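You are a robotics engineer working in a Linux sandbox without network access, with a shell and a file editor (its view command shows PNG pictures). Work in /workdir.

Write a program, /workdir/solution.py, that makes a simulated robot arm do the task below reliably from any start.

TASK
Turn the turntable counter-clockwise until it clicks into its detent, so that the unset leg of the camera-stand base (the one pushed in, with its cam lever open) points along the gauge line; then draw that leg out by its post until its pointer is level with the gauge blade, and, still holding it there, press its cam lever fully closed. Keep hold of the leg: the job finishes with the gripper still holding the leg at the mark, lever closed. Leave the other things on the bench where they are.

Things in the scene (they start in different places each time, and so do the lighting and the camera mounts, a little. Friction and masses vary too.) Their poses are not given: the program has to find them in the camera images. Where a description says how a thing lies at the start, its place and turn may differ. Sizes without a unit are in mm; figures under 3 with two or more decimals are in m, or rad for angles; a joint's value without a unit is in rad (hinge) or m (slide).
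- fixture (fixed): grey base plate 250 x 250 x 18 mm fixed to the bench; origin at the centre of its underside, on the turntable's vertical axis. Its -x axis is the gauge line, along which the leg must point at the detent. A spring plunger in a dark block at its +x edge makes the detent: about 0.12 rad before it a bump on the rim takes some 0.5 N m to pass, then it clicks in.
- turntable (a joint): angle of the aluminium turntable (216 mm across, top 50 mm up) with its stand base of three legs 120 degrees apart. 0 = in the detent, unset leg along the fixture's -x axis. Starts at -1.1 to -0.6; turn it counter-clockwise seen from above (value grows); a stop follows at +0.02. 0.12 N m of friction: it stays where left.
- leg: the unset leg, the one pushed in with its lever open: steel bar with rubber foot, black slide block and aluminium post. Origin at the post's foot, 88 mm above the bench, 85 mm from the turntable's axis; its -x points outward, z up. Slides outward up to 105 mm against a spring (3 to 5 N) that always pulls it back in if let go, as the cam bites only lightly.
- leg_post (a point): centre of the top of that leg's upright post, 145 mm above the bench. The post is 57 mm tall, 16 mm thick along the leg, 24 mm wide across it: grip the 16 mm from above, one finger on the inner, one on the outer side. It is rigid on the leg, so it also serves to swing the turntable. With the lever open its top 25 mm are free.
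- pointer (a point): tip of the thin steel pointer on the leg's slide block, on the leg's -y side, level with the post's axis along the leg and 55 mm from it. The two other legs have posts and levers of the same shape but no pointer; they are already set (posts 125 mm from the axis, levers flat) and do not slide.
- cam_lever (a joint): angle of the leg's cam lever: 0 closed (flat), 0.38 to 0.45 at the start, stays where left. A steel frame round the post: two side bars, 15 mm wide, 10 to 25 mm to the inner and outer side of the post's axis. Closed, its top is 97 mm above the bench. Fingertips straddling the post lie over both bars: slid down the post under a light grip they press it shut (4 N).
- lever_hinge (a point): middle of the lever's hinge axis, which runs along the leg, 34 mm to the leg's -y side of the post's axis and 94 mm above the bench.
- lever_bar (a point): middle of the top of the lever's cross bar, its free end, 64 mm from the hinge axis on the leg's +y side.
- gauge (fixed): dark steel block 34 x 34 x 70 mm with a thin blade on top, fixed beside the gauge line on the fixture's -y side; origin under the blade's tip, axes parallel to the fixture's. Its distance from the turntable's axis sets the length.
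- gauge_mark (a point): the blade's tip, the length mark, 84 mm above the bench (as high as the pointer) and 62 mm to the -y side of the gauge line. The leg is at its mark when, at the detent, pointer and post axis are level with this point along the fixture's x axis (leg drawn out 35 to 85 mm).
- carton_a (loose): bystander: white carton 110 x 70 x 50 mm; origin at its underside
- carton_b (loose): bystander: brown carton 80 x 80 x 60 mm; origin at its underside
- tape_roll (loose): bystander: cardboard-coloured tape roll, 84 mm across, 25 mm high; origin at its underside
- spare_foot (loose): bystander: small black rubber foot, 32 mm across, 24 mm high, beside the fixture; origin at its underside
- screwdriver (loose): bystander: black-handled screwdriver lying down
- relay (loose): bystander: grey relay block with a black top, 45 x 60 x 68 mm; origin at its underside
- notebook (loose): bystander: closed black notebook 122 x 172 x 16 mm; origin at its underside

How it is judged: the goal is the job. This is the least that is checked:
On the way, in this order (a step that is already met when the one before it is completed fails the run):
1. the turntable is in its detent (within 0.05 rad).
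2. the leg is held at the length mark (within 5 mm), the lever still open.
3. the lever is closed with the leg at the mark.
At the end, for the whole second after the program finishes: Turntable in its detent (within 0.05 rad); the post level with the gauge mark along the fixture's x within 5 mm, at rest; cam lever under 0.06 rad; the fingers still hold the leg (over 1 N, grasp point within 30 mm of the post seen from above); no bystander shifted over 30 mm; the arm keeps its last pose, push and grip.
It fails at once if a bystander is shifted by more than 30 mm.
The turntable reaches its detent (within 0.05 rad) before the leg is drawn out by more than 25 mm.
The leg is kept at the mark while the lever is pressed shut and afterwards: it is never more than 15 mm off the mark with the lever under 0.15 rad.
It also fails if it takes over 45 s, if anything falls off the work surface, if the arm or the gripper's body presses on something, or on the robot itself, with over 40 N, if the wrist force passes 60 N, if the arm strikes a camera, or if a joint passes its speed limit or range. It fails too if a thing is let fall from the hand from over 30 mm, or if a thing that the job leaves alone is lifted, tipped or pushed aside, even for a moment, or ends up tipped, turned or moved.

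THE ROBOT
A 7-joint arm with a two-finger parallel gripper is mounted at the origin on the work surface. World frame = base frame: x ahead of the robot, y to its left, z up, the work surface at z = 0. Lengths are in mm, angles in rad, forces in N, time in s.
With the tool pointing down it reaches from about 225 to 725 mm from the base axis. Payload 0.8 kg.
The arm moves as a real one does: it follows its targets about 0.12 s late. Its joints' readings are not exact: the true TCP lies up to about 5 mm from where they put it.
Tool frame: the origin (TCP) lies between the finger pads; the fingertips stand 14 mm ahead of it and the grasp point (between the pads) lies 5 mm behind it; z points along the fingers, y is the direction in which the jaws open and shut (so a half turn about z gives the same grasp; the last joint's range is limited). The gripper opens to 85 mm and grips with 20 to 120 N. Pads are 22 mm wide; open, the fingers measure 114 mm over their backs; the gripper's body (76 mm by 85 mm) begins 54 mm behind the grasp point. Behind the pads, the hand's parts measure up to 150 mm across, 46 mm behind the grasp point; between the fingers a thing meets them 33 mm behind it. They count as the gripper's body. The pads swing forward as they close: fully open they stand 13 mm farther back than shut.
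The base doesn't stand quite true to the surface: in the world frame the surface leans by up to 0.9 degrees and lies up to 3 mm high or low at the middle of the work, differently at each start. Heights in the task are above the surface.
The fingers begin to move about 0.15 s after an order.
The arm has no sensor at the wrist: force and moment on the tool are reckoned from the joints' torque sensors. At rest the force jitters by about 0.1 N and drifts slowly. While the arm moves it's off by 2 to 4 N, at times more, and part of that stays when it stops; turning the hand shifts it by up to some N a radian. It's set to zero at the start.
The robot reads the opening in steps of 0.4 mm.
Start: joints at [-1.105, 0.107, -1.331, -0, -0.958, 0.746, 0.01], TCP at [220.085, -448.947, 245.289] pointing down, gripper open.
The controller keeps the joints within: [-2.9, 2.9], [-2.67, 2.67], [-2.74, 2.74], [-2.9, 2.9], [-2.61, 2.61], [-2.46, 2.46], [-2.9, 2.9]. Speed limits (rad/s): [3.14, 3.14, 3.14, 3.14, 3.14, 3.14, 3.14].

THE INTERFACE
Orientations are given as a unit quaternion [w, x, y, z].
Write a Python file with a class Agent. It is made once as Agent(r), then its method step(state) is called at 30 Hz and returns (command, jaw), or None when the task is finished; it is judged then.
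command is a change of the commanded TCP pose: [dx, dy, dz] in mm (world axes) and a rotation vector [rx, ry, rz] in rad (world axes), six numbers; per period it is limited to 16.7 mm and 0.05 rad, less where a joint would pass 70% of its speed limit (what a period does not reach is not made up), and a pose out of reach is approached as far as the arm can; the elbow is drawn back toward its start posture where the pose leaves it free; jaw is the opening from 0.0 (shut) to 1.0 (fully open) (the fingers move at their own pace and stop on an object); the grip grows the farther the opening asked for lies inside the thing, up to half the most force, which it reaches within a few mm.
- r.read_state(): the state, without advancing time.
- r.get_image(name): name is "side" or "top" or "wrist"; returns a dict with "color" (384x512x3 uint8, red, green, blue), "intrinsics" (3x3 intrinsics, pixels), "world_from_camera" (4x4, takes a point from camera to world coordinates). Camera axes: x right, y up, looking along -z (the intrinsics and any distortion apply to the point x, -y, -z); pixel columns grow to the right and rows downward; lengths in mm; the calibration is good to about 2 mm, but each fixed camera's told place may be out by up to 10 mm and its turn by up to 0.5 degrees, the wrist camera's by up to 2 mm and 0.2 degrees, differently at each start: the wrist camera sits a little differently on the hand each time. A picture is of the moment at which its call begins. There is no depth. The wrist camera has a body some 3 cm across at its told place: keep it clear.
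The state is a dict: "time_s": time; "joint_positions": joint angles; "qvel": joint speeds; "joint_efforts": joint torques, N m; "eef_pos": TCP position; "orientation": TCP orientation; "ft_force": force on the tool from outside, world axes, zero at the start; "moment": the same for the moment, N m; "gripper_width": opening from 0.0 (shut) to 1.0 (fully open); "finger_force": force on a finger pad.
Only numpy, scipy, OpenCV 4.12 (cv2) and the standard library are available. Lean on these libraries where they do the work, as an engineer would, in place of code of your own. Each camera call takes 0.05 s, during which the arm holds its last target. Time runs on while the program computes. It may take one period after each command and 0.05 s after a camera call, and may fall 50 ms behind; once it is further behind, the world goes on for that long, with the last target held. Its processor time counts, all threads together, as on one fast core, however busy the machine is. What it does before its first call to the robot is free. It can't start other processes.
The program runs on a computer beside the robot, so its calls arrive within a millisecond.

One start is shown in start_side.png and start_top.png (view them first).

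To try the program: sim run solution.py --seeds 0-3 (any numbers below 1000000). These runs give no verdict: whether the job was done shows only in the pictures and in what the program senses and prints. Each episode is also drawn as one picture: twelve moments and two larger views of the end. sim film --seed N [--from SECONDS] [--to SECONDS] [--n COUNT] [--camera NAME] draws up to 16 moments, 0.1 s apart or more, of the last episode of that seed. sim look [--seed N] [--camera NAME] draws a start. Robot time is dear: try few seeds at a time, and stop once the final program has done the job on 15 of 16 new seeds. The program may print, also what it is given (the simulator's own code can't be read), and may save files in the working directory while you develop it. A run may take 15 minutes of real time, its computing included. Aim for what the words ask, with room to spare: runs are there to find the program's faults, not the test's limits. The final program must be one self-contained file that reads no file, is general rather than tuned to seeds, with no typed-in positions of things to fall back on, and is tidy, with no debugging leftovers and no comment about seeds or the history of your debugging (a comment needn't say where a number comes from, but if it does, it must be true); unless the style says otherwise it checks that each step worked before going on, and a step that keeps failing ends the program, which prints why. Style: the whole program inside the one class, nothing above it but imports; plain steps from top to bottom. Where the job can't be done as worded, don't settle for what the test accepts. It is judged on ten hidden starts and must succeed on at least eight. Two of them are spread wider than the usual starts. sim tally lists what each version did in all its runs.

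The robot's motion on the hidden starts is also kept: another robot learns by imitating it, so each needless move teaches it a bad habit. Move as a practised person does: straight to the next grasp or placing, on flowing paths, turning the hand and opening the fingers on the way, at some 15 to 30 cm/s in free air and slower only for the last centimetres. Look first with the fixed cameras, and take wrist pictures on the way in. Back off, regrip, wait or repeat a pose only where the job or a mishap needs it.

View /workdir/start_side.png

View /workdir/start_top.png

```bash
cd /workdir; ls -la; sim --help; sim run --help; sim look --help; sim film --help; nproc; python3 -c "import cv2,scipy,numpy;print(cv2.__version__,scipy.__version__,numpy.__version__)"
```

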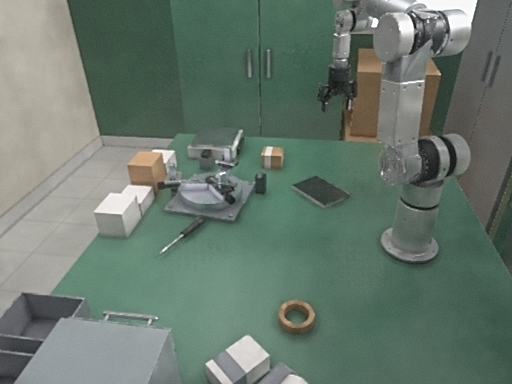

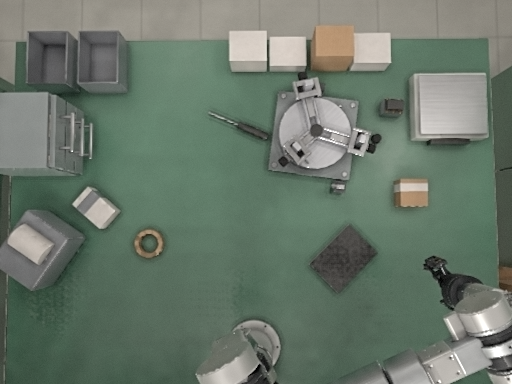

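```text
total 524
drwxr-xr-x  3 agent agent   4096 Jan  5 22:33 .
drwxr-xr-x 23 root  root    4096 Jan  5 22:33 ..
drwxr-xr-x  2 agent agent   4096 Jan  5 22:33 pics
-rw-r--r--  1 agent agent 266712 Jan  1  1970 start_side.png
-rw-r--r--  1 agent agent 251059 Jan  1  1970 start_top.png
usage: sim [-h] {run,look,film,tally} ...

positional arguments:
  {run,look,film,tally}

options:
  -h, --help            show this help message and exit
usage: sim run [-h] [--seeds SEEDS] [--film] program

positional arguments:
  program

options:
  -h, --help     show this help message and exit
  --seeds SEEDS
  --film
usage: sim look [-h] [--seed SEED] [--camera CAMERA]

options:
  -h, --help       show this help message and exit
  --seed SEED
  --camera CAMERA
usage: sim film [-h] [--seed SEED] [--from START] [--to STOP] [--n N]
                [--camera CAMERA]

options:
  -h, --help       show this help message and exit
  --seed SEED
  --from START
  --to STOP
  --n N
  --camera CAMERA
4
4.12.0 1.16.1 2.3.5
```

```bash
cd /workdir; for s in 0 1 2 3; do sim look --seed $s --camera top; done; sim look --seed 0 --camera wrist; sim look --seed 0; ls pics; python3 -c "
import cv2
a=cv2.imread('start_top.png')[55:215,240:400];b=cv2.imread('start_side.png')[120:240,150:280]
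cv2.imwrite('z.png',cv2.hconcat([cv2.resize(a,(800,800),interpolation=cv2.INTER_CUBIC),cv2.resize(b,(866,800),interpolation=cv2.INTER_CUBIC)]))"
```

View /workdir/z.png

```text
picture: /workdir/pics/look_1.png
picture: /workdir/pics/look_2.png
picture: /workdir/pics/look_3.png
picture: /workdir/pics/look_4.png
picture: /workdir/pics/look_5.png
picture: /workdir/pics/look_6.png
look_1.png
look_2.png
look_3.png
look_4.png
look_5.png
look_6.png
```

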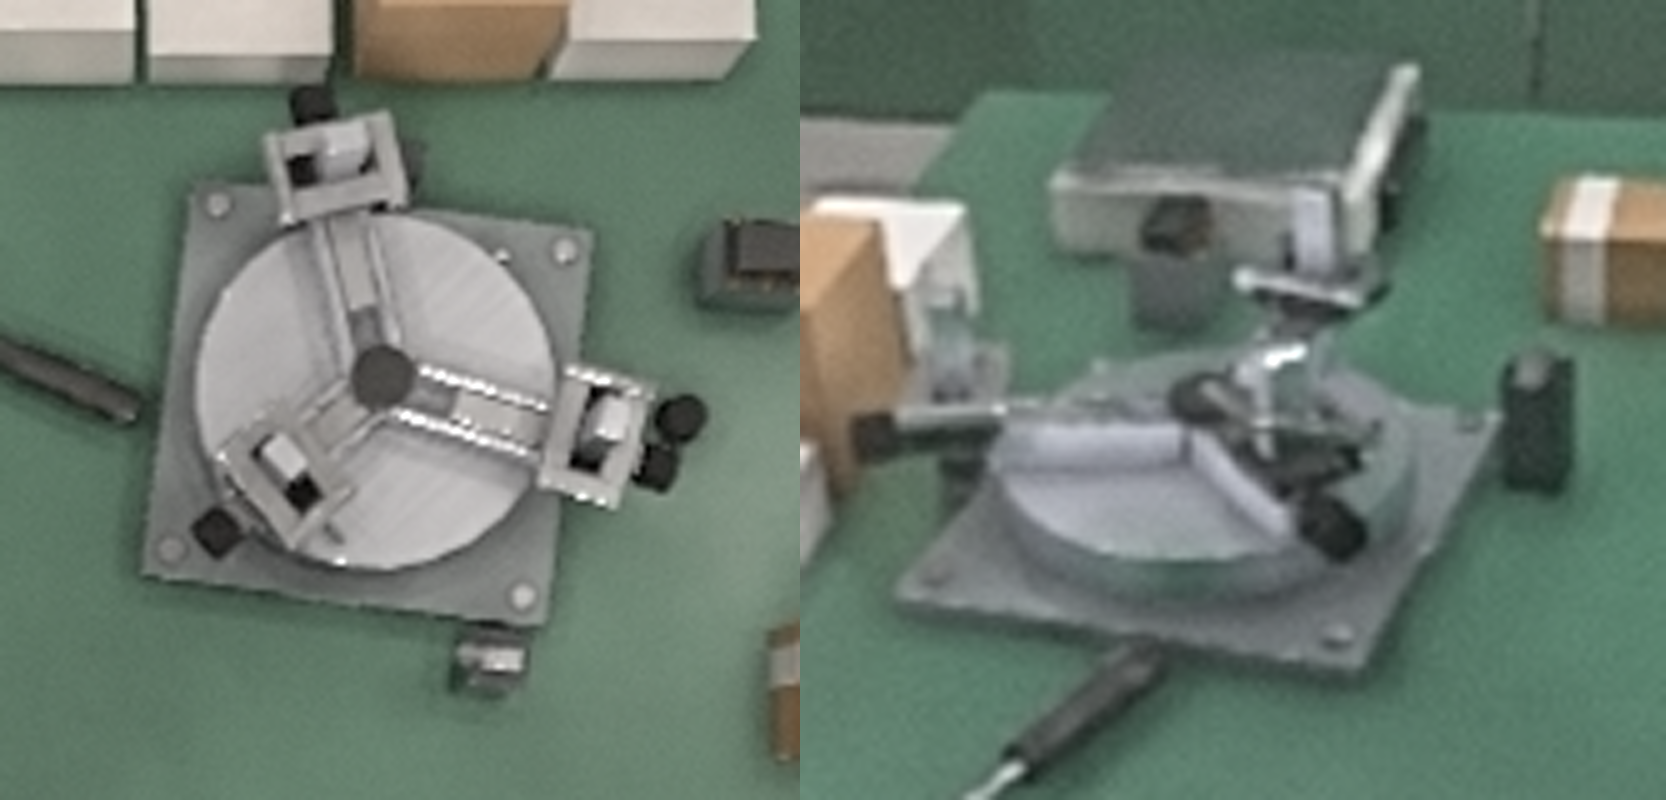

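```bash
cd /workdir; python3 -c "
import cv2
a=[cv2.imread(f'pics/look_{i}.png') for i in range(1,7)]
print([x.shape for x in a])
cv2.imwrite('z.png',cv2.vconcat([cv2.hconcat(a[:2]),cv2.hconcat(a[2:4])]))"
```

View /workdir/z.png

View /workdir/pics/look_6.png

View /workdir/pics/look_5.png

```text
[(384, 512, 3), (384, 512, 3), (384, 512, 3), (384, 512, 3), (384, 512, 3), (384, 512, 3)]
```

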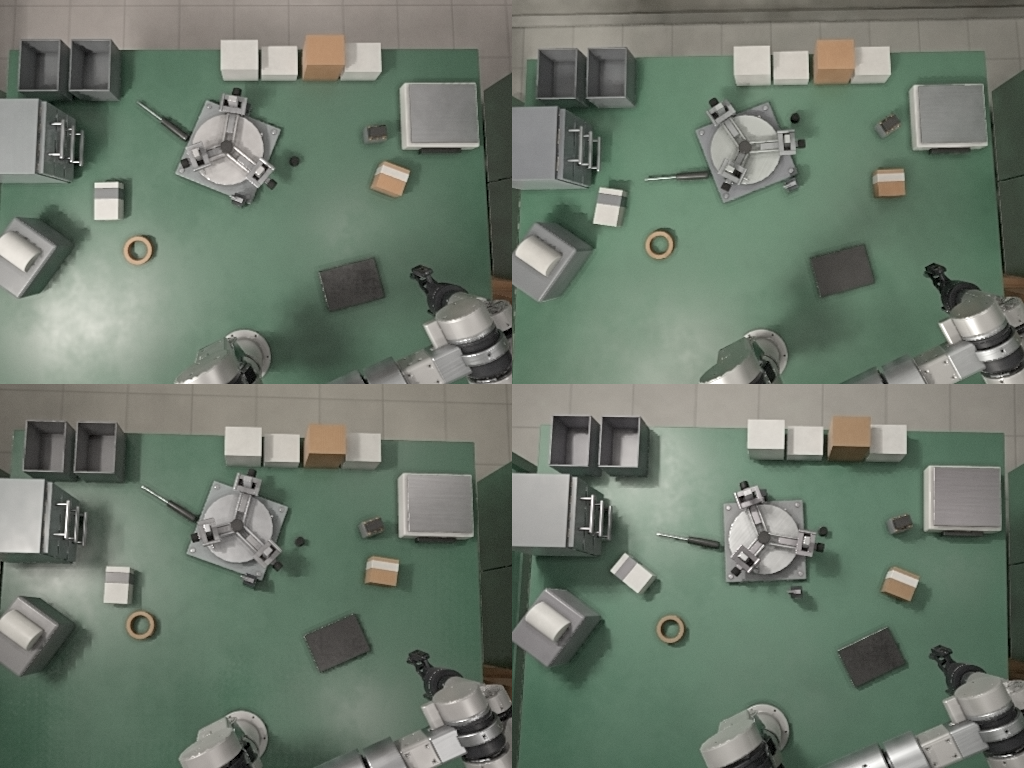

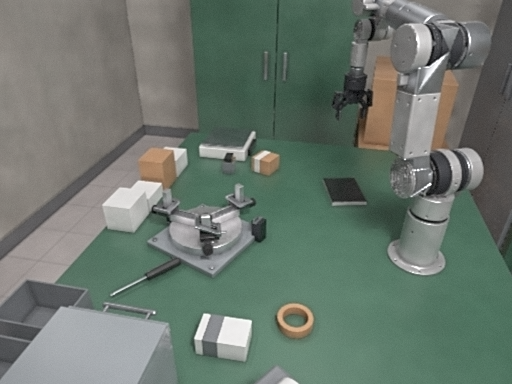

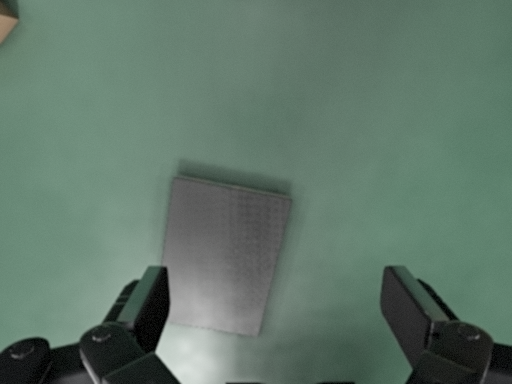

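```bash
cd /workdir; mkdir -p data; cat > probe0.py <<'E'
import numpy as np, pickle, time, os
class Agent:
    def __init__(s,r):
        s.r=r
    def step(s,st):
        d={n:s.r.get_image(n) for n in('top','side','wrist')}
        np.set_printoptions(precision=3,suppress=True)
        print(st)
        for n in d: print(n,{k:v for k,v in d[n].items() if k!='color'})
        d['state']=st
        pickle.dump(d,open('data/p0_%d.pkl'%len(os.listdir('data')),'wb'))
        return None
E
time sim run probe0.py --seeds 0; ls data
```

```text
seed 0: ran (1.45 s)
  peaks (forces smoothed over 0.04 s; joint_speed as a share of its limit): {'wrist_N': 0.58, 'joint_speed': 0.01}
  printed:
    {'time_s': 0.0, 'joint_positions': array([-1.105,  0.116, -1.342,  0.001, -0.961,  0.746,  0.01 ]), 'qvel': array([ 0.002, -0.02 ,  0.02 , -0.001,  0.008, -0.002,  0.   ]), 'joint_efforts': array([ -0.152, -25.054,  21.412,  -0.778,   1.804,   0.071,   0.037]), 'eef_pos': array([ 218.062, -443.855,  235.146]), 'orientation': array([-0.007,  0.849, -0.529, -0.01 ]), 'ft_force': array([0., 0., 0.]), 'moment': array([-0.002, -0.001, -0.003]), 'finger_force': 0.0, 'gripper_width': 1.0011709601873537}
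    top {'intrinsics': array([[405.178,   0.   , 261.171],
           [  0.   , 405.178, 195.258],
           [  0.   ,   0.   ,   1.   ]]), 'world_from_camera': array([[  -0.01 ,    0.996,   -0.093,  369.452],
           [  -1.   ,   -0.011,   -0.006,  -59.598],
           [  -0.007,    0.093,    0.996, 1248.103],
           [   0.   ,    0.   ,    0.   ,    1.   ]])}
    side {'intrinsics': array([[392.611,   0.   , 258.023],
           [  0.   , 392.611, 196.237],
           [  0.   ,   0.   ,   1.   ]]), 'world_from_camera': array([[ -0.98 ,   0.12 ,  -0.156, 287.266],
           [ -0.196,  -0.521,   0.831, 944.593],
           [  0.018,   0.845,   0.534, 743.425],
           [  0.   ,   0.   ,   0.   ,   1.   ]])}
    wrist {'intrinsics': array([[363.367,   0.   , 254.653],
           [  0.   , 363.367, 195.876],
           [  0.   ,   0.   ,   1.   ]]), 'world_from_camera': array([[  -0.898,    0.416,    0.143,  259.972],
           [  -0.44 ,   -0.849,   -0.294, -513.387],
           [  -0.   ,   -0.327,    0.945,  361.859],
           [   0.   ,    0.   ,    0.   ,    1.   ]])}
1 run
p0_0.pkl

real	0m2.344s
user	0m0.034s
sys	0m0.000s
```

```bash
cd /workdir; sed -i '/print(/d' probe0.py; sim run probe0.py --seeds 1-11 | grep -c ran; cat > lib.py <<'E'
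import numpy as np, cv2, pickle
def project(im,P):
    T=im['world_from_camera'];K=im['intrinsics']
    c=(P-T[:3,3])@T[:3,:3]*[1,-1,-1]
    return c[...,:2]/c[...,2:]*[K[0,0],K[1,1]]+K[:2,2]
def rect(im,c,z,half,res,yaw=0):
    g=np.arange(-half,half,res)
    X,Y=np.meshgrid(g,-g)
    P=np.stack([c[0]+X*np.cos(yaw)-Y*np.sin(yaw),c[1]+X*np.sin(yaw)+Y*np.cos(yaw),0*X+z],-1)
    return cv2.remap(im['color'],project(im,P).astype('f4'),None,cv2.INTER_CUBIC)[...,::-1].copy()
def back(im,uv,z):
    T=im['world_from_camera'];K=im['intrinsics']
    d=T[:3,:3]@(np.linalg.solve(K,[uv[0],uv[1],1])*[1,-1,-1])
    return T[:3,3]+d*(z-T[2,3])/d[2]
E
cat > t1.py <<'E'
from lib import *
out=[]
for i in range(12):
    im=pickle.load(open(f'data/p0_{i}.pkl','rb'))['top']
    R=rect(im,(500,0),50,450,2)
    g=cv2.GaussianBlur(cv2.cvtColor(R,cv2.COLOR_BGR2GRAY).astype('f4'),(0,0),1)
    gx,gy=cv2.Sobel(g,-1,1,0)/8,cv2.Sobel(g,-1,0,1)/8
    z=(gx+1j*gy)**2/(gx**2+gy**2+9)
    a=np.arange(-60,61);w=a[None]+1j*a[:,None]
    k=np.exp(-(abs(w)-54)**2/2)*np.exp(2j*np.angle(w));k/=abs(k).sum()
    s=cv2.filter2D(z.real,-1,k.real)+cv2.filter2D(z.imag,-1,k.imag)
    _,m,_,p=cv2.minMaxLoc(s); cv2.circle(s,p,10,0,-1)
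    c=(50+2*p[0],450-2*p[1]);print(i,c,m,s.max(),im['world_from_camera'][:3,3].round(),im['intrinsics'][[0,0,1],[0,2,2]].round())
    out.append(rect(im,c,50,225,1))
cv2.imwrite('z.png',cv2.vconcat([cv2.hconcat(out[i:i+4]) for i in(0,4,8)]))
E
python3 t1.py
```

View /workdir/z.png

```text
11
0 (622, 48) 0.6168150901794434 0.2958875 [ 369.  -60. 1248.] [405. 261. 195.]
1 (580, 4) 0.6121058464050293 0.3492388 [ 355.  -44. 1269.] [405. 261. 195.]
2 (616, 50) 0.6194686889648438 0.32497746 [ 362.  -36. 1265.] [405. 261. 195.]
3 (644, 26) 0.584770917892456 0.28520828 [ 358.  -35. 1272.] [405. 261. 195.]
4 (656, 2) 0.7012267708778381 0.26416096 [ 360.  -47. 1269.] [405. 261. 195.]
5 (588, -56) 0.575676679611206 0.252589 [ 359.  -43. 1253.] [405. 261. 195.]
6 (568, 32) 0.6423723697662354 0.25407848 [ 398.  -55. 1262.] [405. 261. 195.]
7 (606, 102) 0.6515400409698486 0.29746476 [ 334.  -64. 1249.] [405. 261. 195.]
8 (588, 92) 0.6777313947677612 0.2840293 [ 387.  -30. 1263.] [405. 261. 195.]
9 (654, -72) 0.6097992658615112 0.2943411 [ 399.  -58. 1277.] [405. 261. 195.]
10 (596, -16) 0.5811076164245605 0.27255517 [ 374.  -30. 1270.] [405. 261. 195.]
11 (580, -88) 0.7128504514694214 0.28454566 [ 346.  -40. 1272.] [405. 261. 195.]
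```

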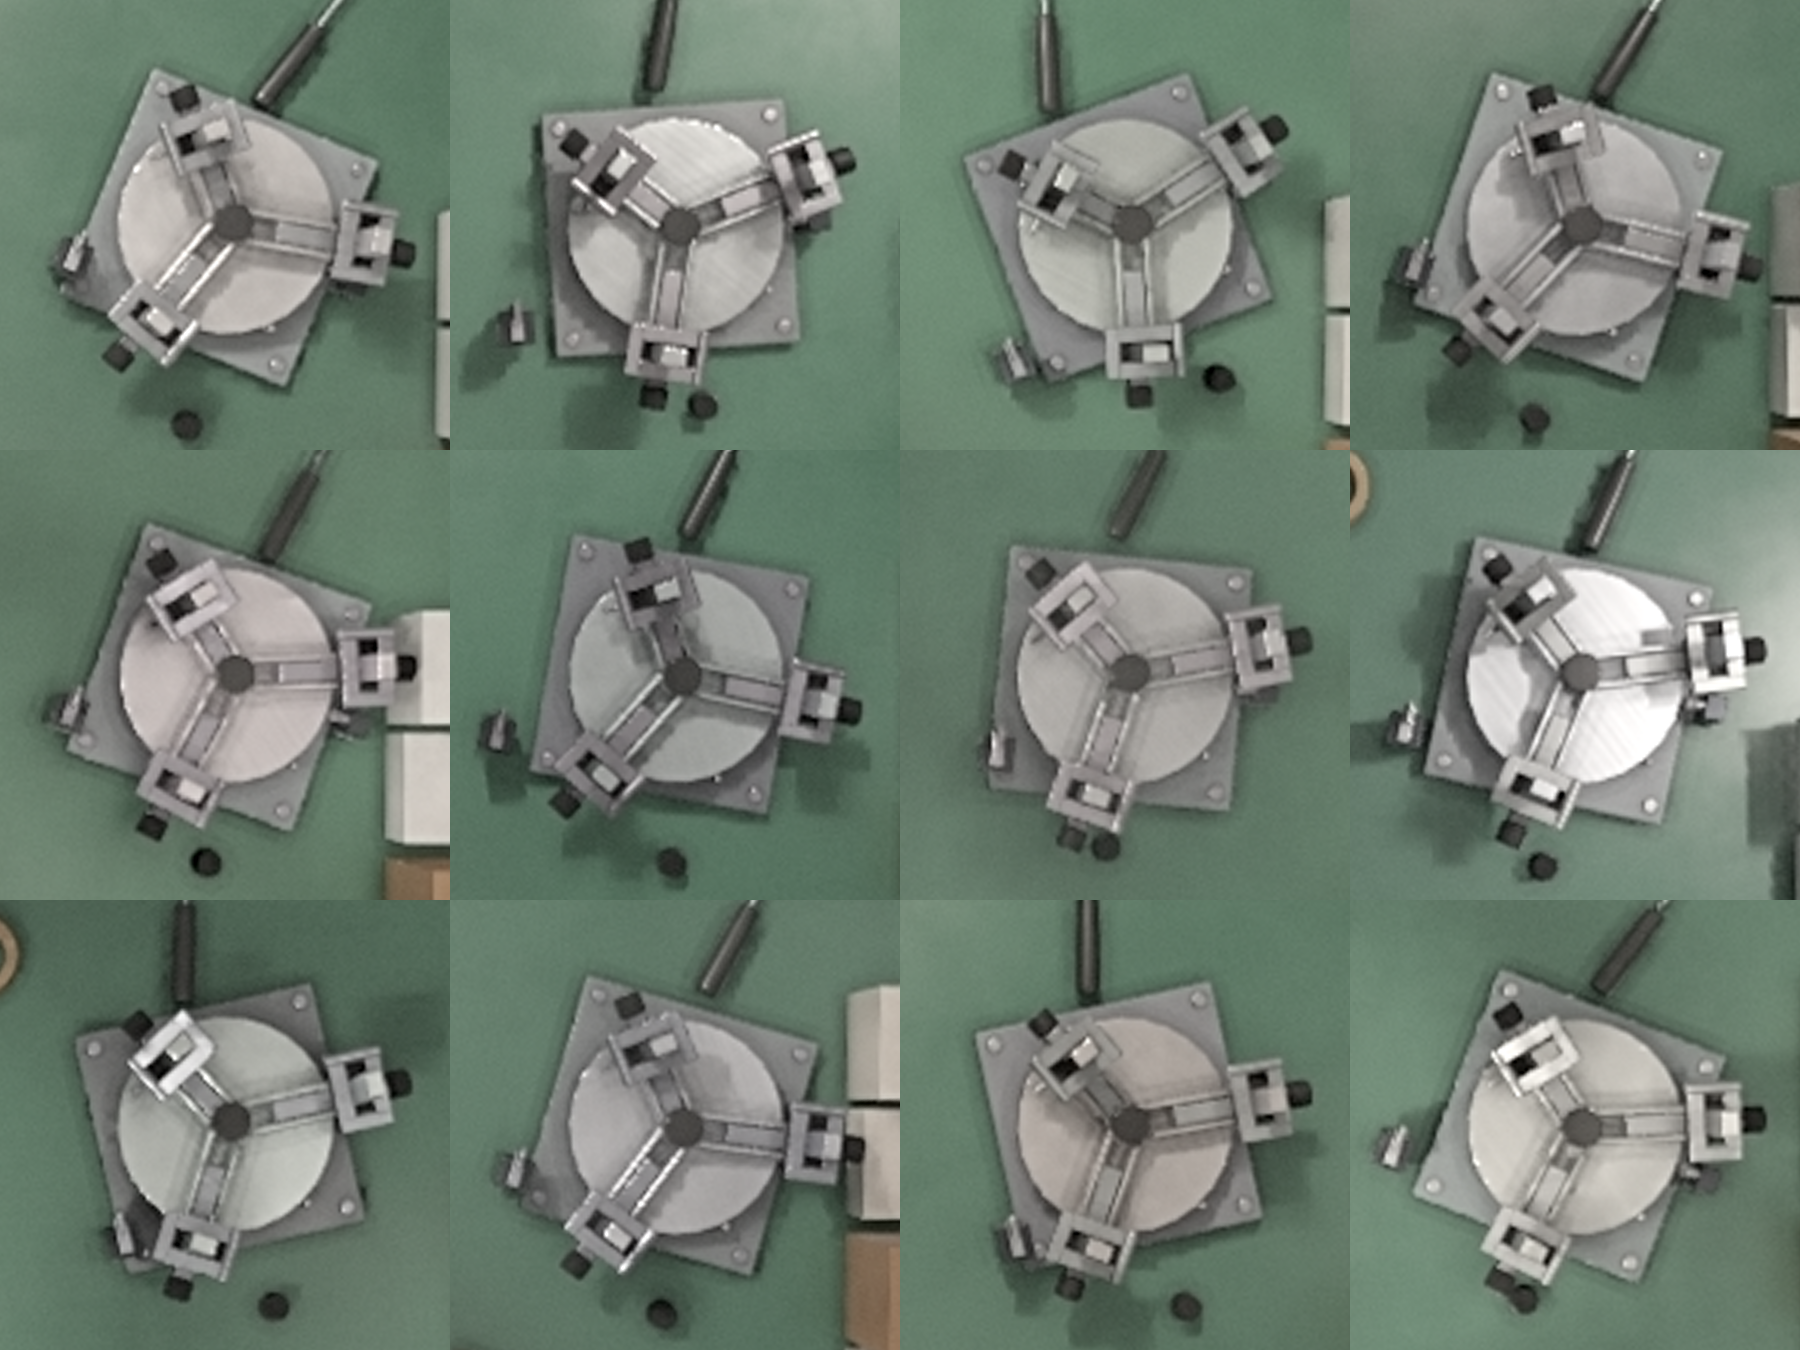

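```bash
cd /workdir; cat > probe1.py <<'E'
import numpy as np, pickle
from scipy.spatial.transform import Rotation as Ro
class Agent:
    def __init__(s,r):
        s.r=r; s.g=s.run()
    def step(s,st):
        s.st=st
        return next(s.g,None)
    def go(s,p,yaw,T):
        R=Ro.from_euler('xz',[np.pi,yaw]); n=int(T*30)
        dp=np.array(p)-s.p; dr=(R*s.R.inv()).as_rotvec()
        u=np.linspace(0,1,n+1);u=np.diff(u*u*(3-2*u))
        for k in u: yield np.r_[dp,dr]*k,s.jaw
        s.p=np.array(p);s.R=R
        for i in range(10): yield np.zeros(6),s.jaw
        im=s.r.get_image('wrist');im['state']=s.st;s.ims.append(im)
        print(s.p.round(1),s.st['eef_pos'].round(1),s.st['ft_force'].round(1),s.st['joint_positions'].round(2),s.st['gripper_width'])
    def run(s):
        s.p=s.st['eef_pos'];s.R=Ro.from_quat(s.st['orientation'],scalar_first=True);s.ims=[];s.jaw=1
        c=np.array([622,48]);psi=-1.22
        post=c-85*np.array([np.cos(psi),np.sin(psi)])
        yield from s.go([480,-40,280],-1.9,2.5)
        yield from s.go([560,70,260],-2.5,1)
        s.jaw=.5
        yield from s.go([*post,230],psi-np.pi/2,1)
        yield from s.go([*post,175],psi-np.pi/2,.6)
        psi=-.4
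        post=c-130*np.array([np.cos(psi),np.sin(psi)])
        s.jaw=.19
        yield from s.go([*post,175],psi-np.pi/2,1)
        yield from s.go([*post,135],psi-np.pi/2,.6)
        pickle.dump(s.ims,open('data/w0.pkl','wb'))
E
sim run probe1.py --seeds 0; python3 -c "
from lib import *
a=[cv2.resize(i['color'][...,::-1],None,fx=1.75,fy=1.75,interpolation=cv2.INTER_CUBIC) for i in pickle.load(open('data/w0.pkl','rb'))]
cv2.imwrite('z.png',cv2.vconcat([cv2.hconcat(a[i:i+2]) for i in(0,2,4)]))"
```

View /workdir/z.png

```text
seed 0: ran (10.3 s)
  peaks (forces smoothed over 0.04 s; joint_speed as a share of its limit): {'wrist_N': 1.51, 'joint_speed': 0.39}
  printed:
    [480 -40 280] [481.5 -45.2 290. ] [ 2.2 -2.  -1.9] [-0.06  0.07 -1.27 -0.02 -1.    0.81  1.83] 1.0011709601873537
    [560  70 260] [561.8  64.6 268.6] [ 3.  -4.4 -1.1] [ 0.13  0.33 -1.04 -0.01 -0.89  0.91  2.63] 1.0011709601873537
    [592.8 127.8 230. ] [599.9  95.1 240.2] [ 2.6 -5.8 -0.7] [ 0.15  0.42 -1.04  0.02 -0.62  1.08  2.89] 0.5005854800936769
    [592.8 127.8 175. ] [599.5  94.6 184.5] [ 3.6 -5.3 -1.1] [ 0.15  0.43 -1.15  0.02 -0.59  1.    2.89] 0.5005854800936769
    [502.3  98.6 175. ] [508.5  65.7 184.7] [ 4.7 -0.9 -0.9] [ 0.14  0.15 -1.44 -0.   -0.75  0.82  2.07] 0.18881733021077282
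    [502.3  98.6 135. ] [507.9  65.3 143.7] [ 2.9 -1.7 -0.3] [ 0.14  0.19 -1.49 -0.   -0.77  0.72  2.06] 0.18881733021077282
seed 0 drawn, picture: /workdir/pics/film_13_0.png
1 run
```

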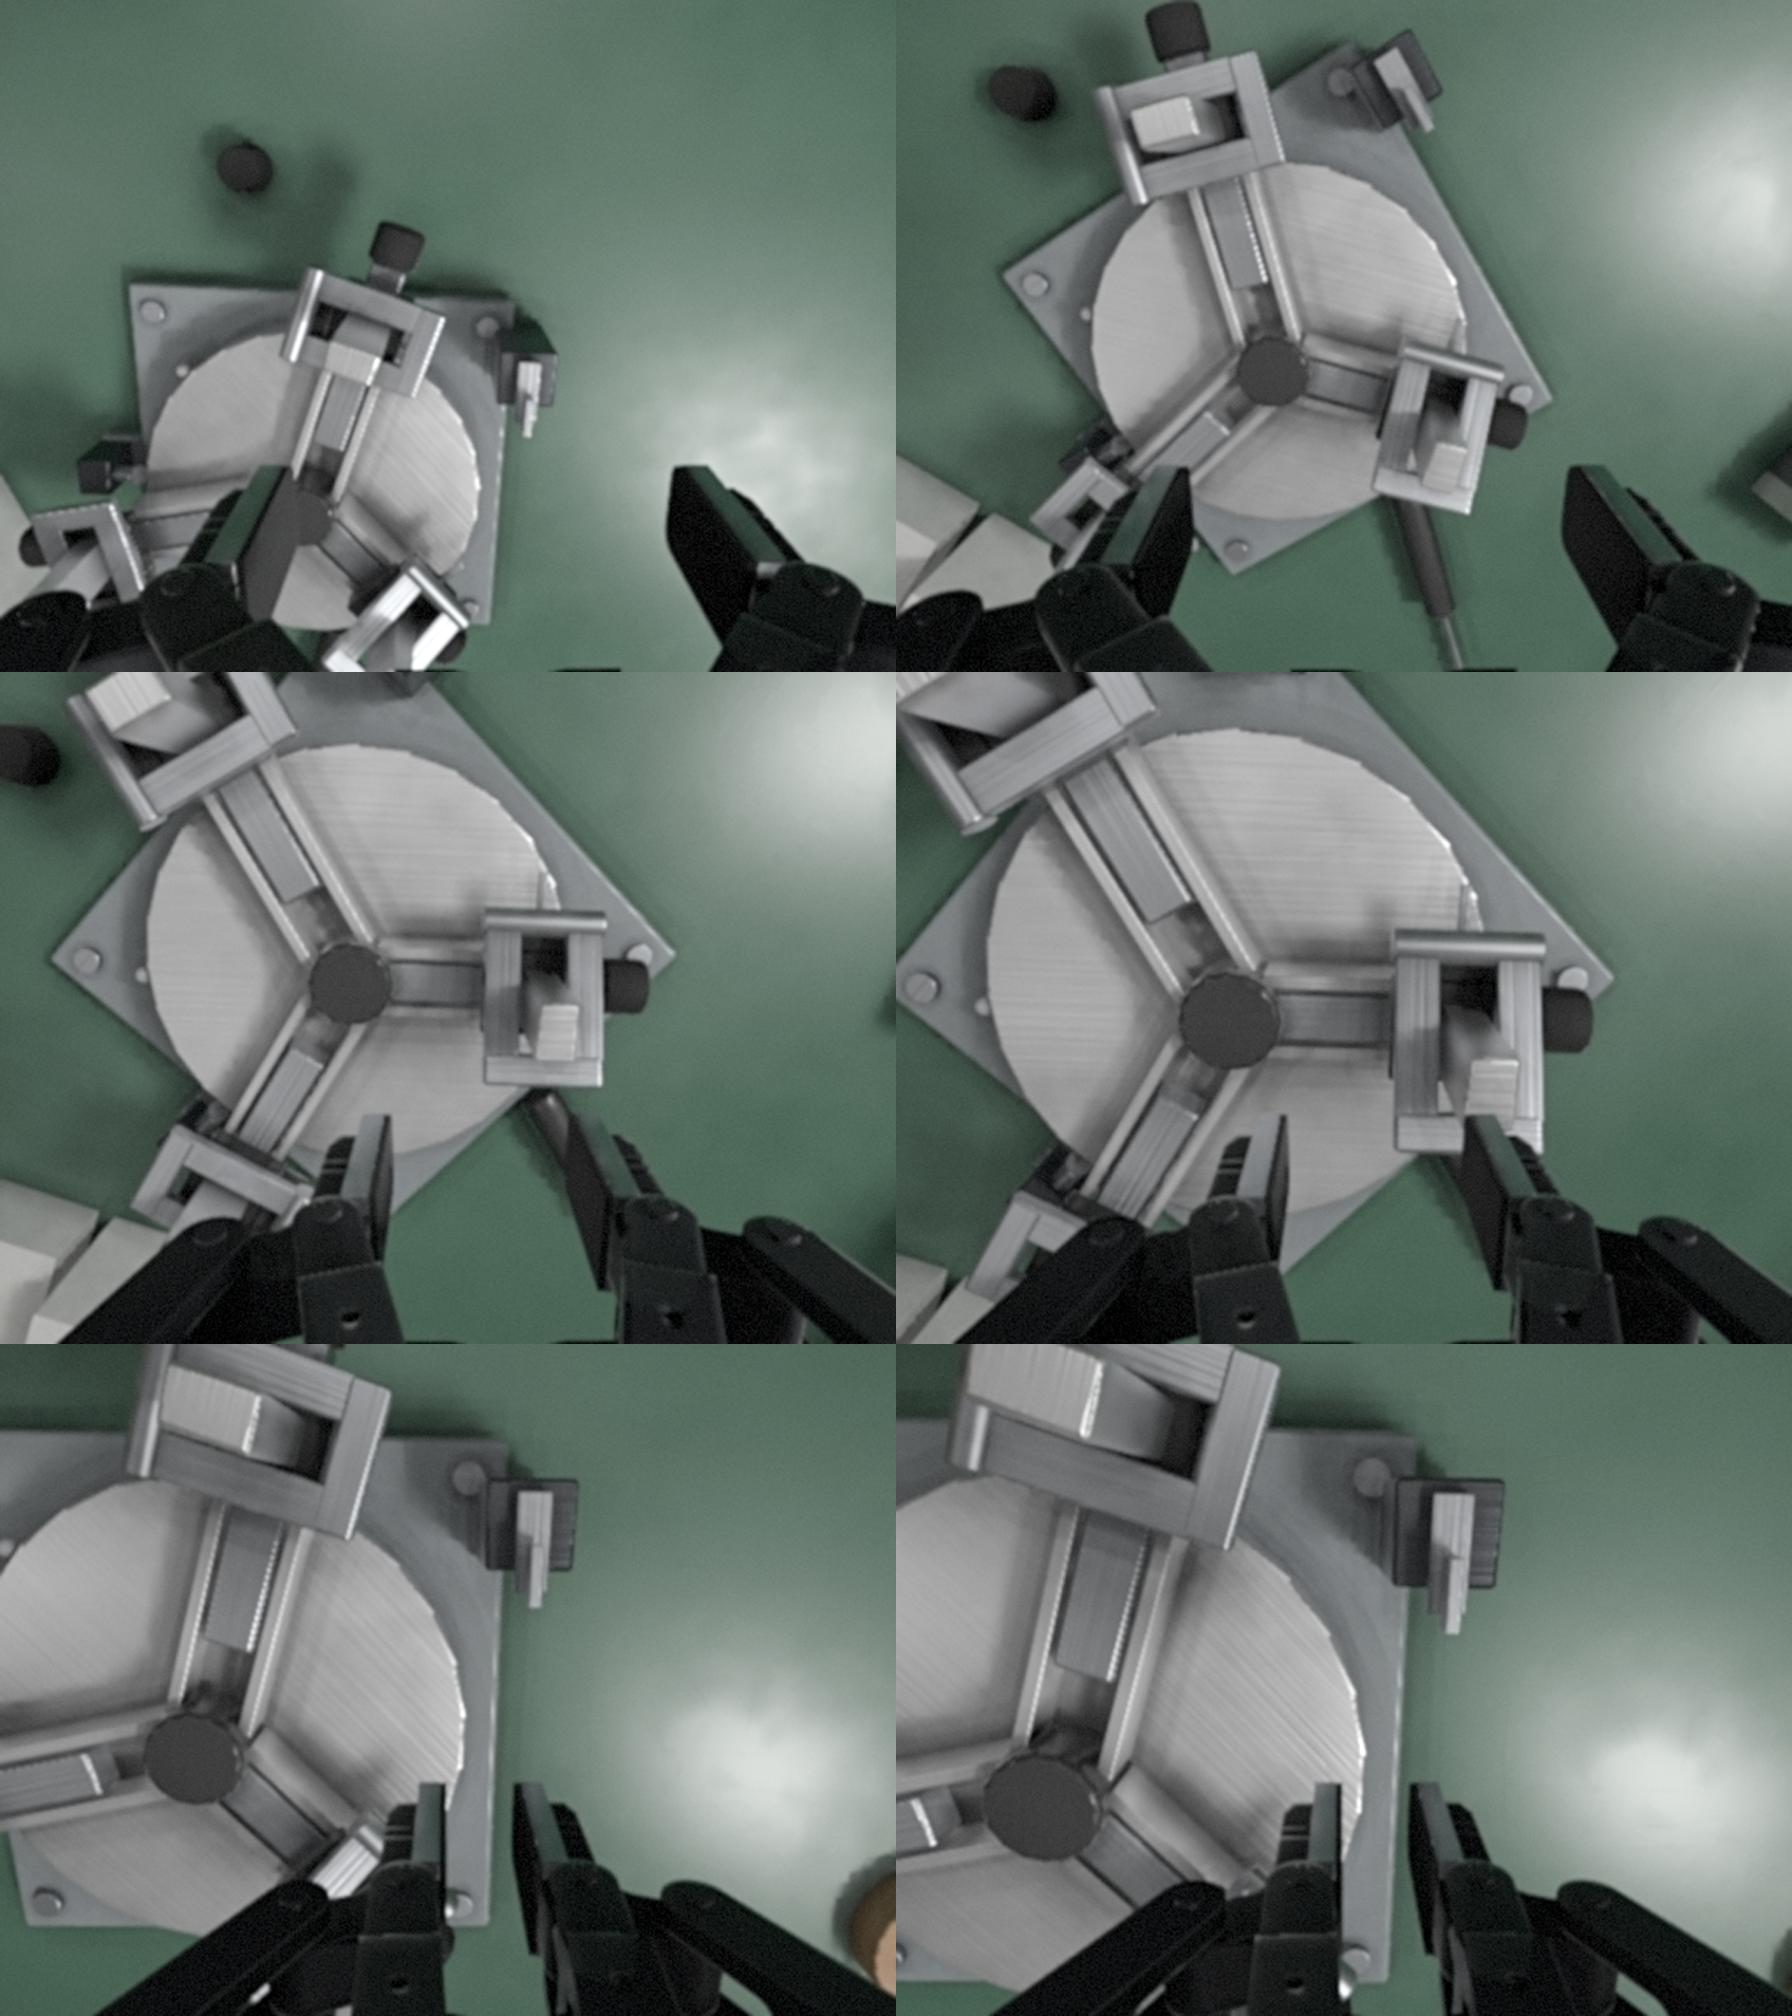

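```bash
cd /workdir; cat > t2.py <<'E'
from lib import *
from scipy.spatial.transform import Rotation as Ro
from scipy.optimize import least_squares
np.set_printoptions(precision=3,suppress=True)
ims=pickle.load(open('data/w0.pkl','rb'))
for im in ims:
    s=im['state'];R=Ro.from_quat(s['orientation'],scalar_first=True);T=im['world_from_camera']
    print(R.inv().apply(T[:3,3]-s['eef_pos']),(R.inv()*Ro.from_matrix(T[:3,:3])).as_euler('xyz'),R.as_euler('xyz'))
for i in range(12): print(pickle.load(open(f'data/p0_{i}.pkl','rb'))['state']['eef_pos'])
def tri(obs):
    o=[(ims[i],(np.array([u-896*(i%2),v-672*(i//2)])+.5)/1.75-.5) for i,u,v in obs]
    r=least_squares(lambda P:np.concatenate([project(im,P)-uv for im,uv in o]),[600,50,50.]);print(r.x,abs(r.fun).max());return r.x
a=tri([(0,129,284),(1,1003,272),(2,52,958)])
b=tri([(0,490,623),(1,1552,403),(2,676,954),(3,1614,978),(4,489,1925),(5,1388,1980)])
h=tri([(1,1273,371),(2,349,984),(3,1229,1021),(4,192,1760),(5,1041,1811)])
c=(a+b)/2;yaw=np.arctan2(*(a-b)[1::-1])+np.pi/4;print(c,yaw,np.linalg.norm(a-b)/2**.5)
p=tri([(1,1445,466),(2,557,1033),(3,1492,1092)]);print(np.linalg.norm((p-h)[:2]))
psi=np.arctan2(*(h-p)[1::-1]);print(psi)
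F=lambda P,a:print('   ',Ro.from_euler('z',-a).apply(P-[*h[:2],0]))
F(tri([(0,527,436),(1,1430,128),(4,535,1607),(5,1453,1633)]),yaw)
F(tri([(0,529,362),(1,1384,53),(4,535,1492),(5,1453,1494)]),yaw)
F(tri([(0,556,353),(1,1410,30),(4,578,1480),(5,1504,1480)]),yaw)
F(tri([(1,1233,289),(2,289,900),(3,1149,921),(4,203,1636),(5,1057,1664)]),psi+2.0944)
F(tri([(0,444,318),(1,1256,52),(4,390,1390),(5,1280,1366)]),psi+2.0944)
F(tri([(0,418,397),(1,1285,160),(2,297,730),(3,1157,710),(4,351,1538),(5,1232,1549)]),psi+2.0944)
def grid(im,c,z,half,yaw):
    res=half/300;R=rect(im,c,z,half,res,yaw);G=R.copy()
    for k in range(-half,half,10):
        q=int((k+half)/res);col=(0,0,255) if k==0 else (0,255,255)
        cv2.line(G,(q,0),(q,600),col);cv2.line(G,(0,q),(600,q),col)
    return cv2.addWeighted(R,.75,G,.25,0)[:600,:600]
U=lambda a:np.array([np.cos(a),np.sin(a)])
h=h[:2];q=psi+2.0944
o=[grid(ims[1],h-125*U(q),97,60,q),grid(ims[3],h-50*U(q),76,60,q),grid(ims[3],h-85*U(psi),94,60,psi),grid(ims[5],h-130*U(yaw)-80*U(yaw+np.pi/2),84,40,yaw),grid(ims[1],h-160*U(q),75,60,q),grid(ims[3],h,80,60,psi)]
cv2.imwrite('z.png',cv2.vconcat([cv2.hconcat(o[:3]),cv2.hconcat(o[3:])]))
E
python3 t2.py
```

View /workdir/z.png

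```text
[  77.933   -7.059 -128.872] [2.833 0.001 1.572] [ 3.14  -0.024 -1.9  ]
[  77.933   -7.058 -128.872] [2.833 0.001 1.572] [ 3.14  -0.027 -2.5  ]
[  77.933   -7.059 -128.874] [2.833 0.001 1.572] [ 3.119 -0.017 -2.735]
[  77.933   -7.058 -128.871] [2.833 0.001 1.572] [ 3.118 -0.018 -2.738]
[  77.934   -7.058 -128.873] [2.833 0.001 1.572] [ 3.119 -0.017 -1.932]
[  77.934   -7.059 -128.872] [2.833 0.001 1.572] [ 3.116 -0.019 -1.923]
[ 218.062 -443.855  235.146]
[ 218.147 -443.909  235.104]
[ 218.096 -444.105  239.402]
[ 218.19  -444.037  239.398]
[ 219.64  -447.188  240.345]
[ 218.186 -444.046  239.4  ]
[ 218.    -443.883  235.143]
[ 218.211 -444.031  239.398]
[ 218.148 -444.102  239.404]
[ 218.122 -444.061  239.395]
[ 217.997 -443.933  235.113]
[ 218.202 -444.131  239.414]
[ 682.317 -110.171   16.672] 0.9170045125143531
[543.78  212.103  18.163] 2.104708495035567
[612.928  49.613  85.052] 1.4123222306725438
[613.049  50.966  17.418] -0.37940812551997816 248.04751813309838
[584.851 129.996 141.725] 0.9211578683464268
85.14598096100038
-1.2347505373844925
[470.045  39.411  91.574] 1.1249562942814464
    [-128.943  -62.396   91.574]
[455.715   2.952  77.646] 1.2822031035694863
    [-128.751 -101.57    77.646]
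[438.728   5.216  70.423] 1.8335018841245407
    [-145.368 -105.758   70.423]
[591.319   8.508  73.012] 1.7458483746532636
    [-45.246 -10.458  73.012]
[491.349 -42.425  98.08 ] 1.8797033080695087
    [-149.085   32.037   98.08 ]
[521.334  -5.665  94.933] 3.041454413162569
    [-101.663   33.313   94.933]
```

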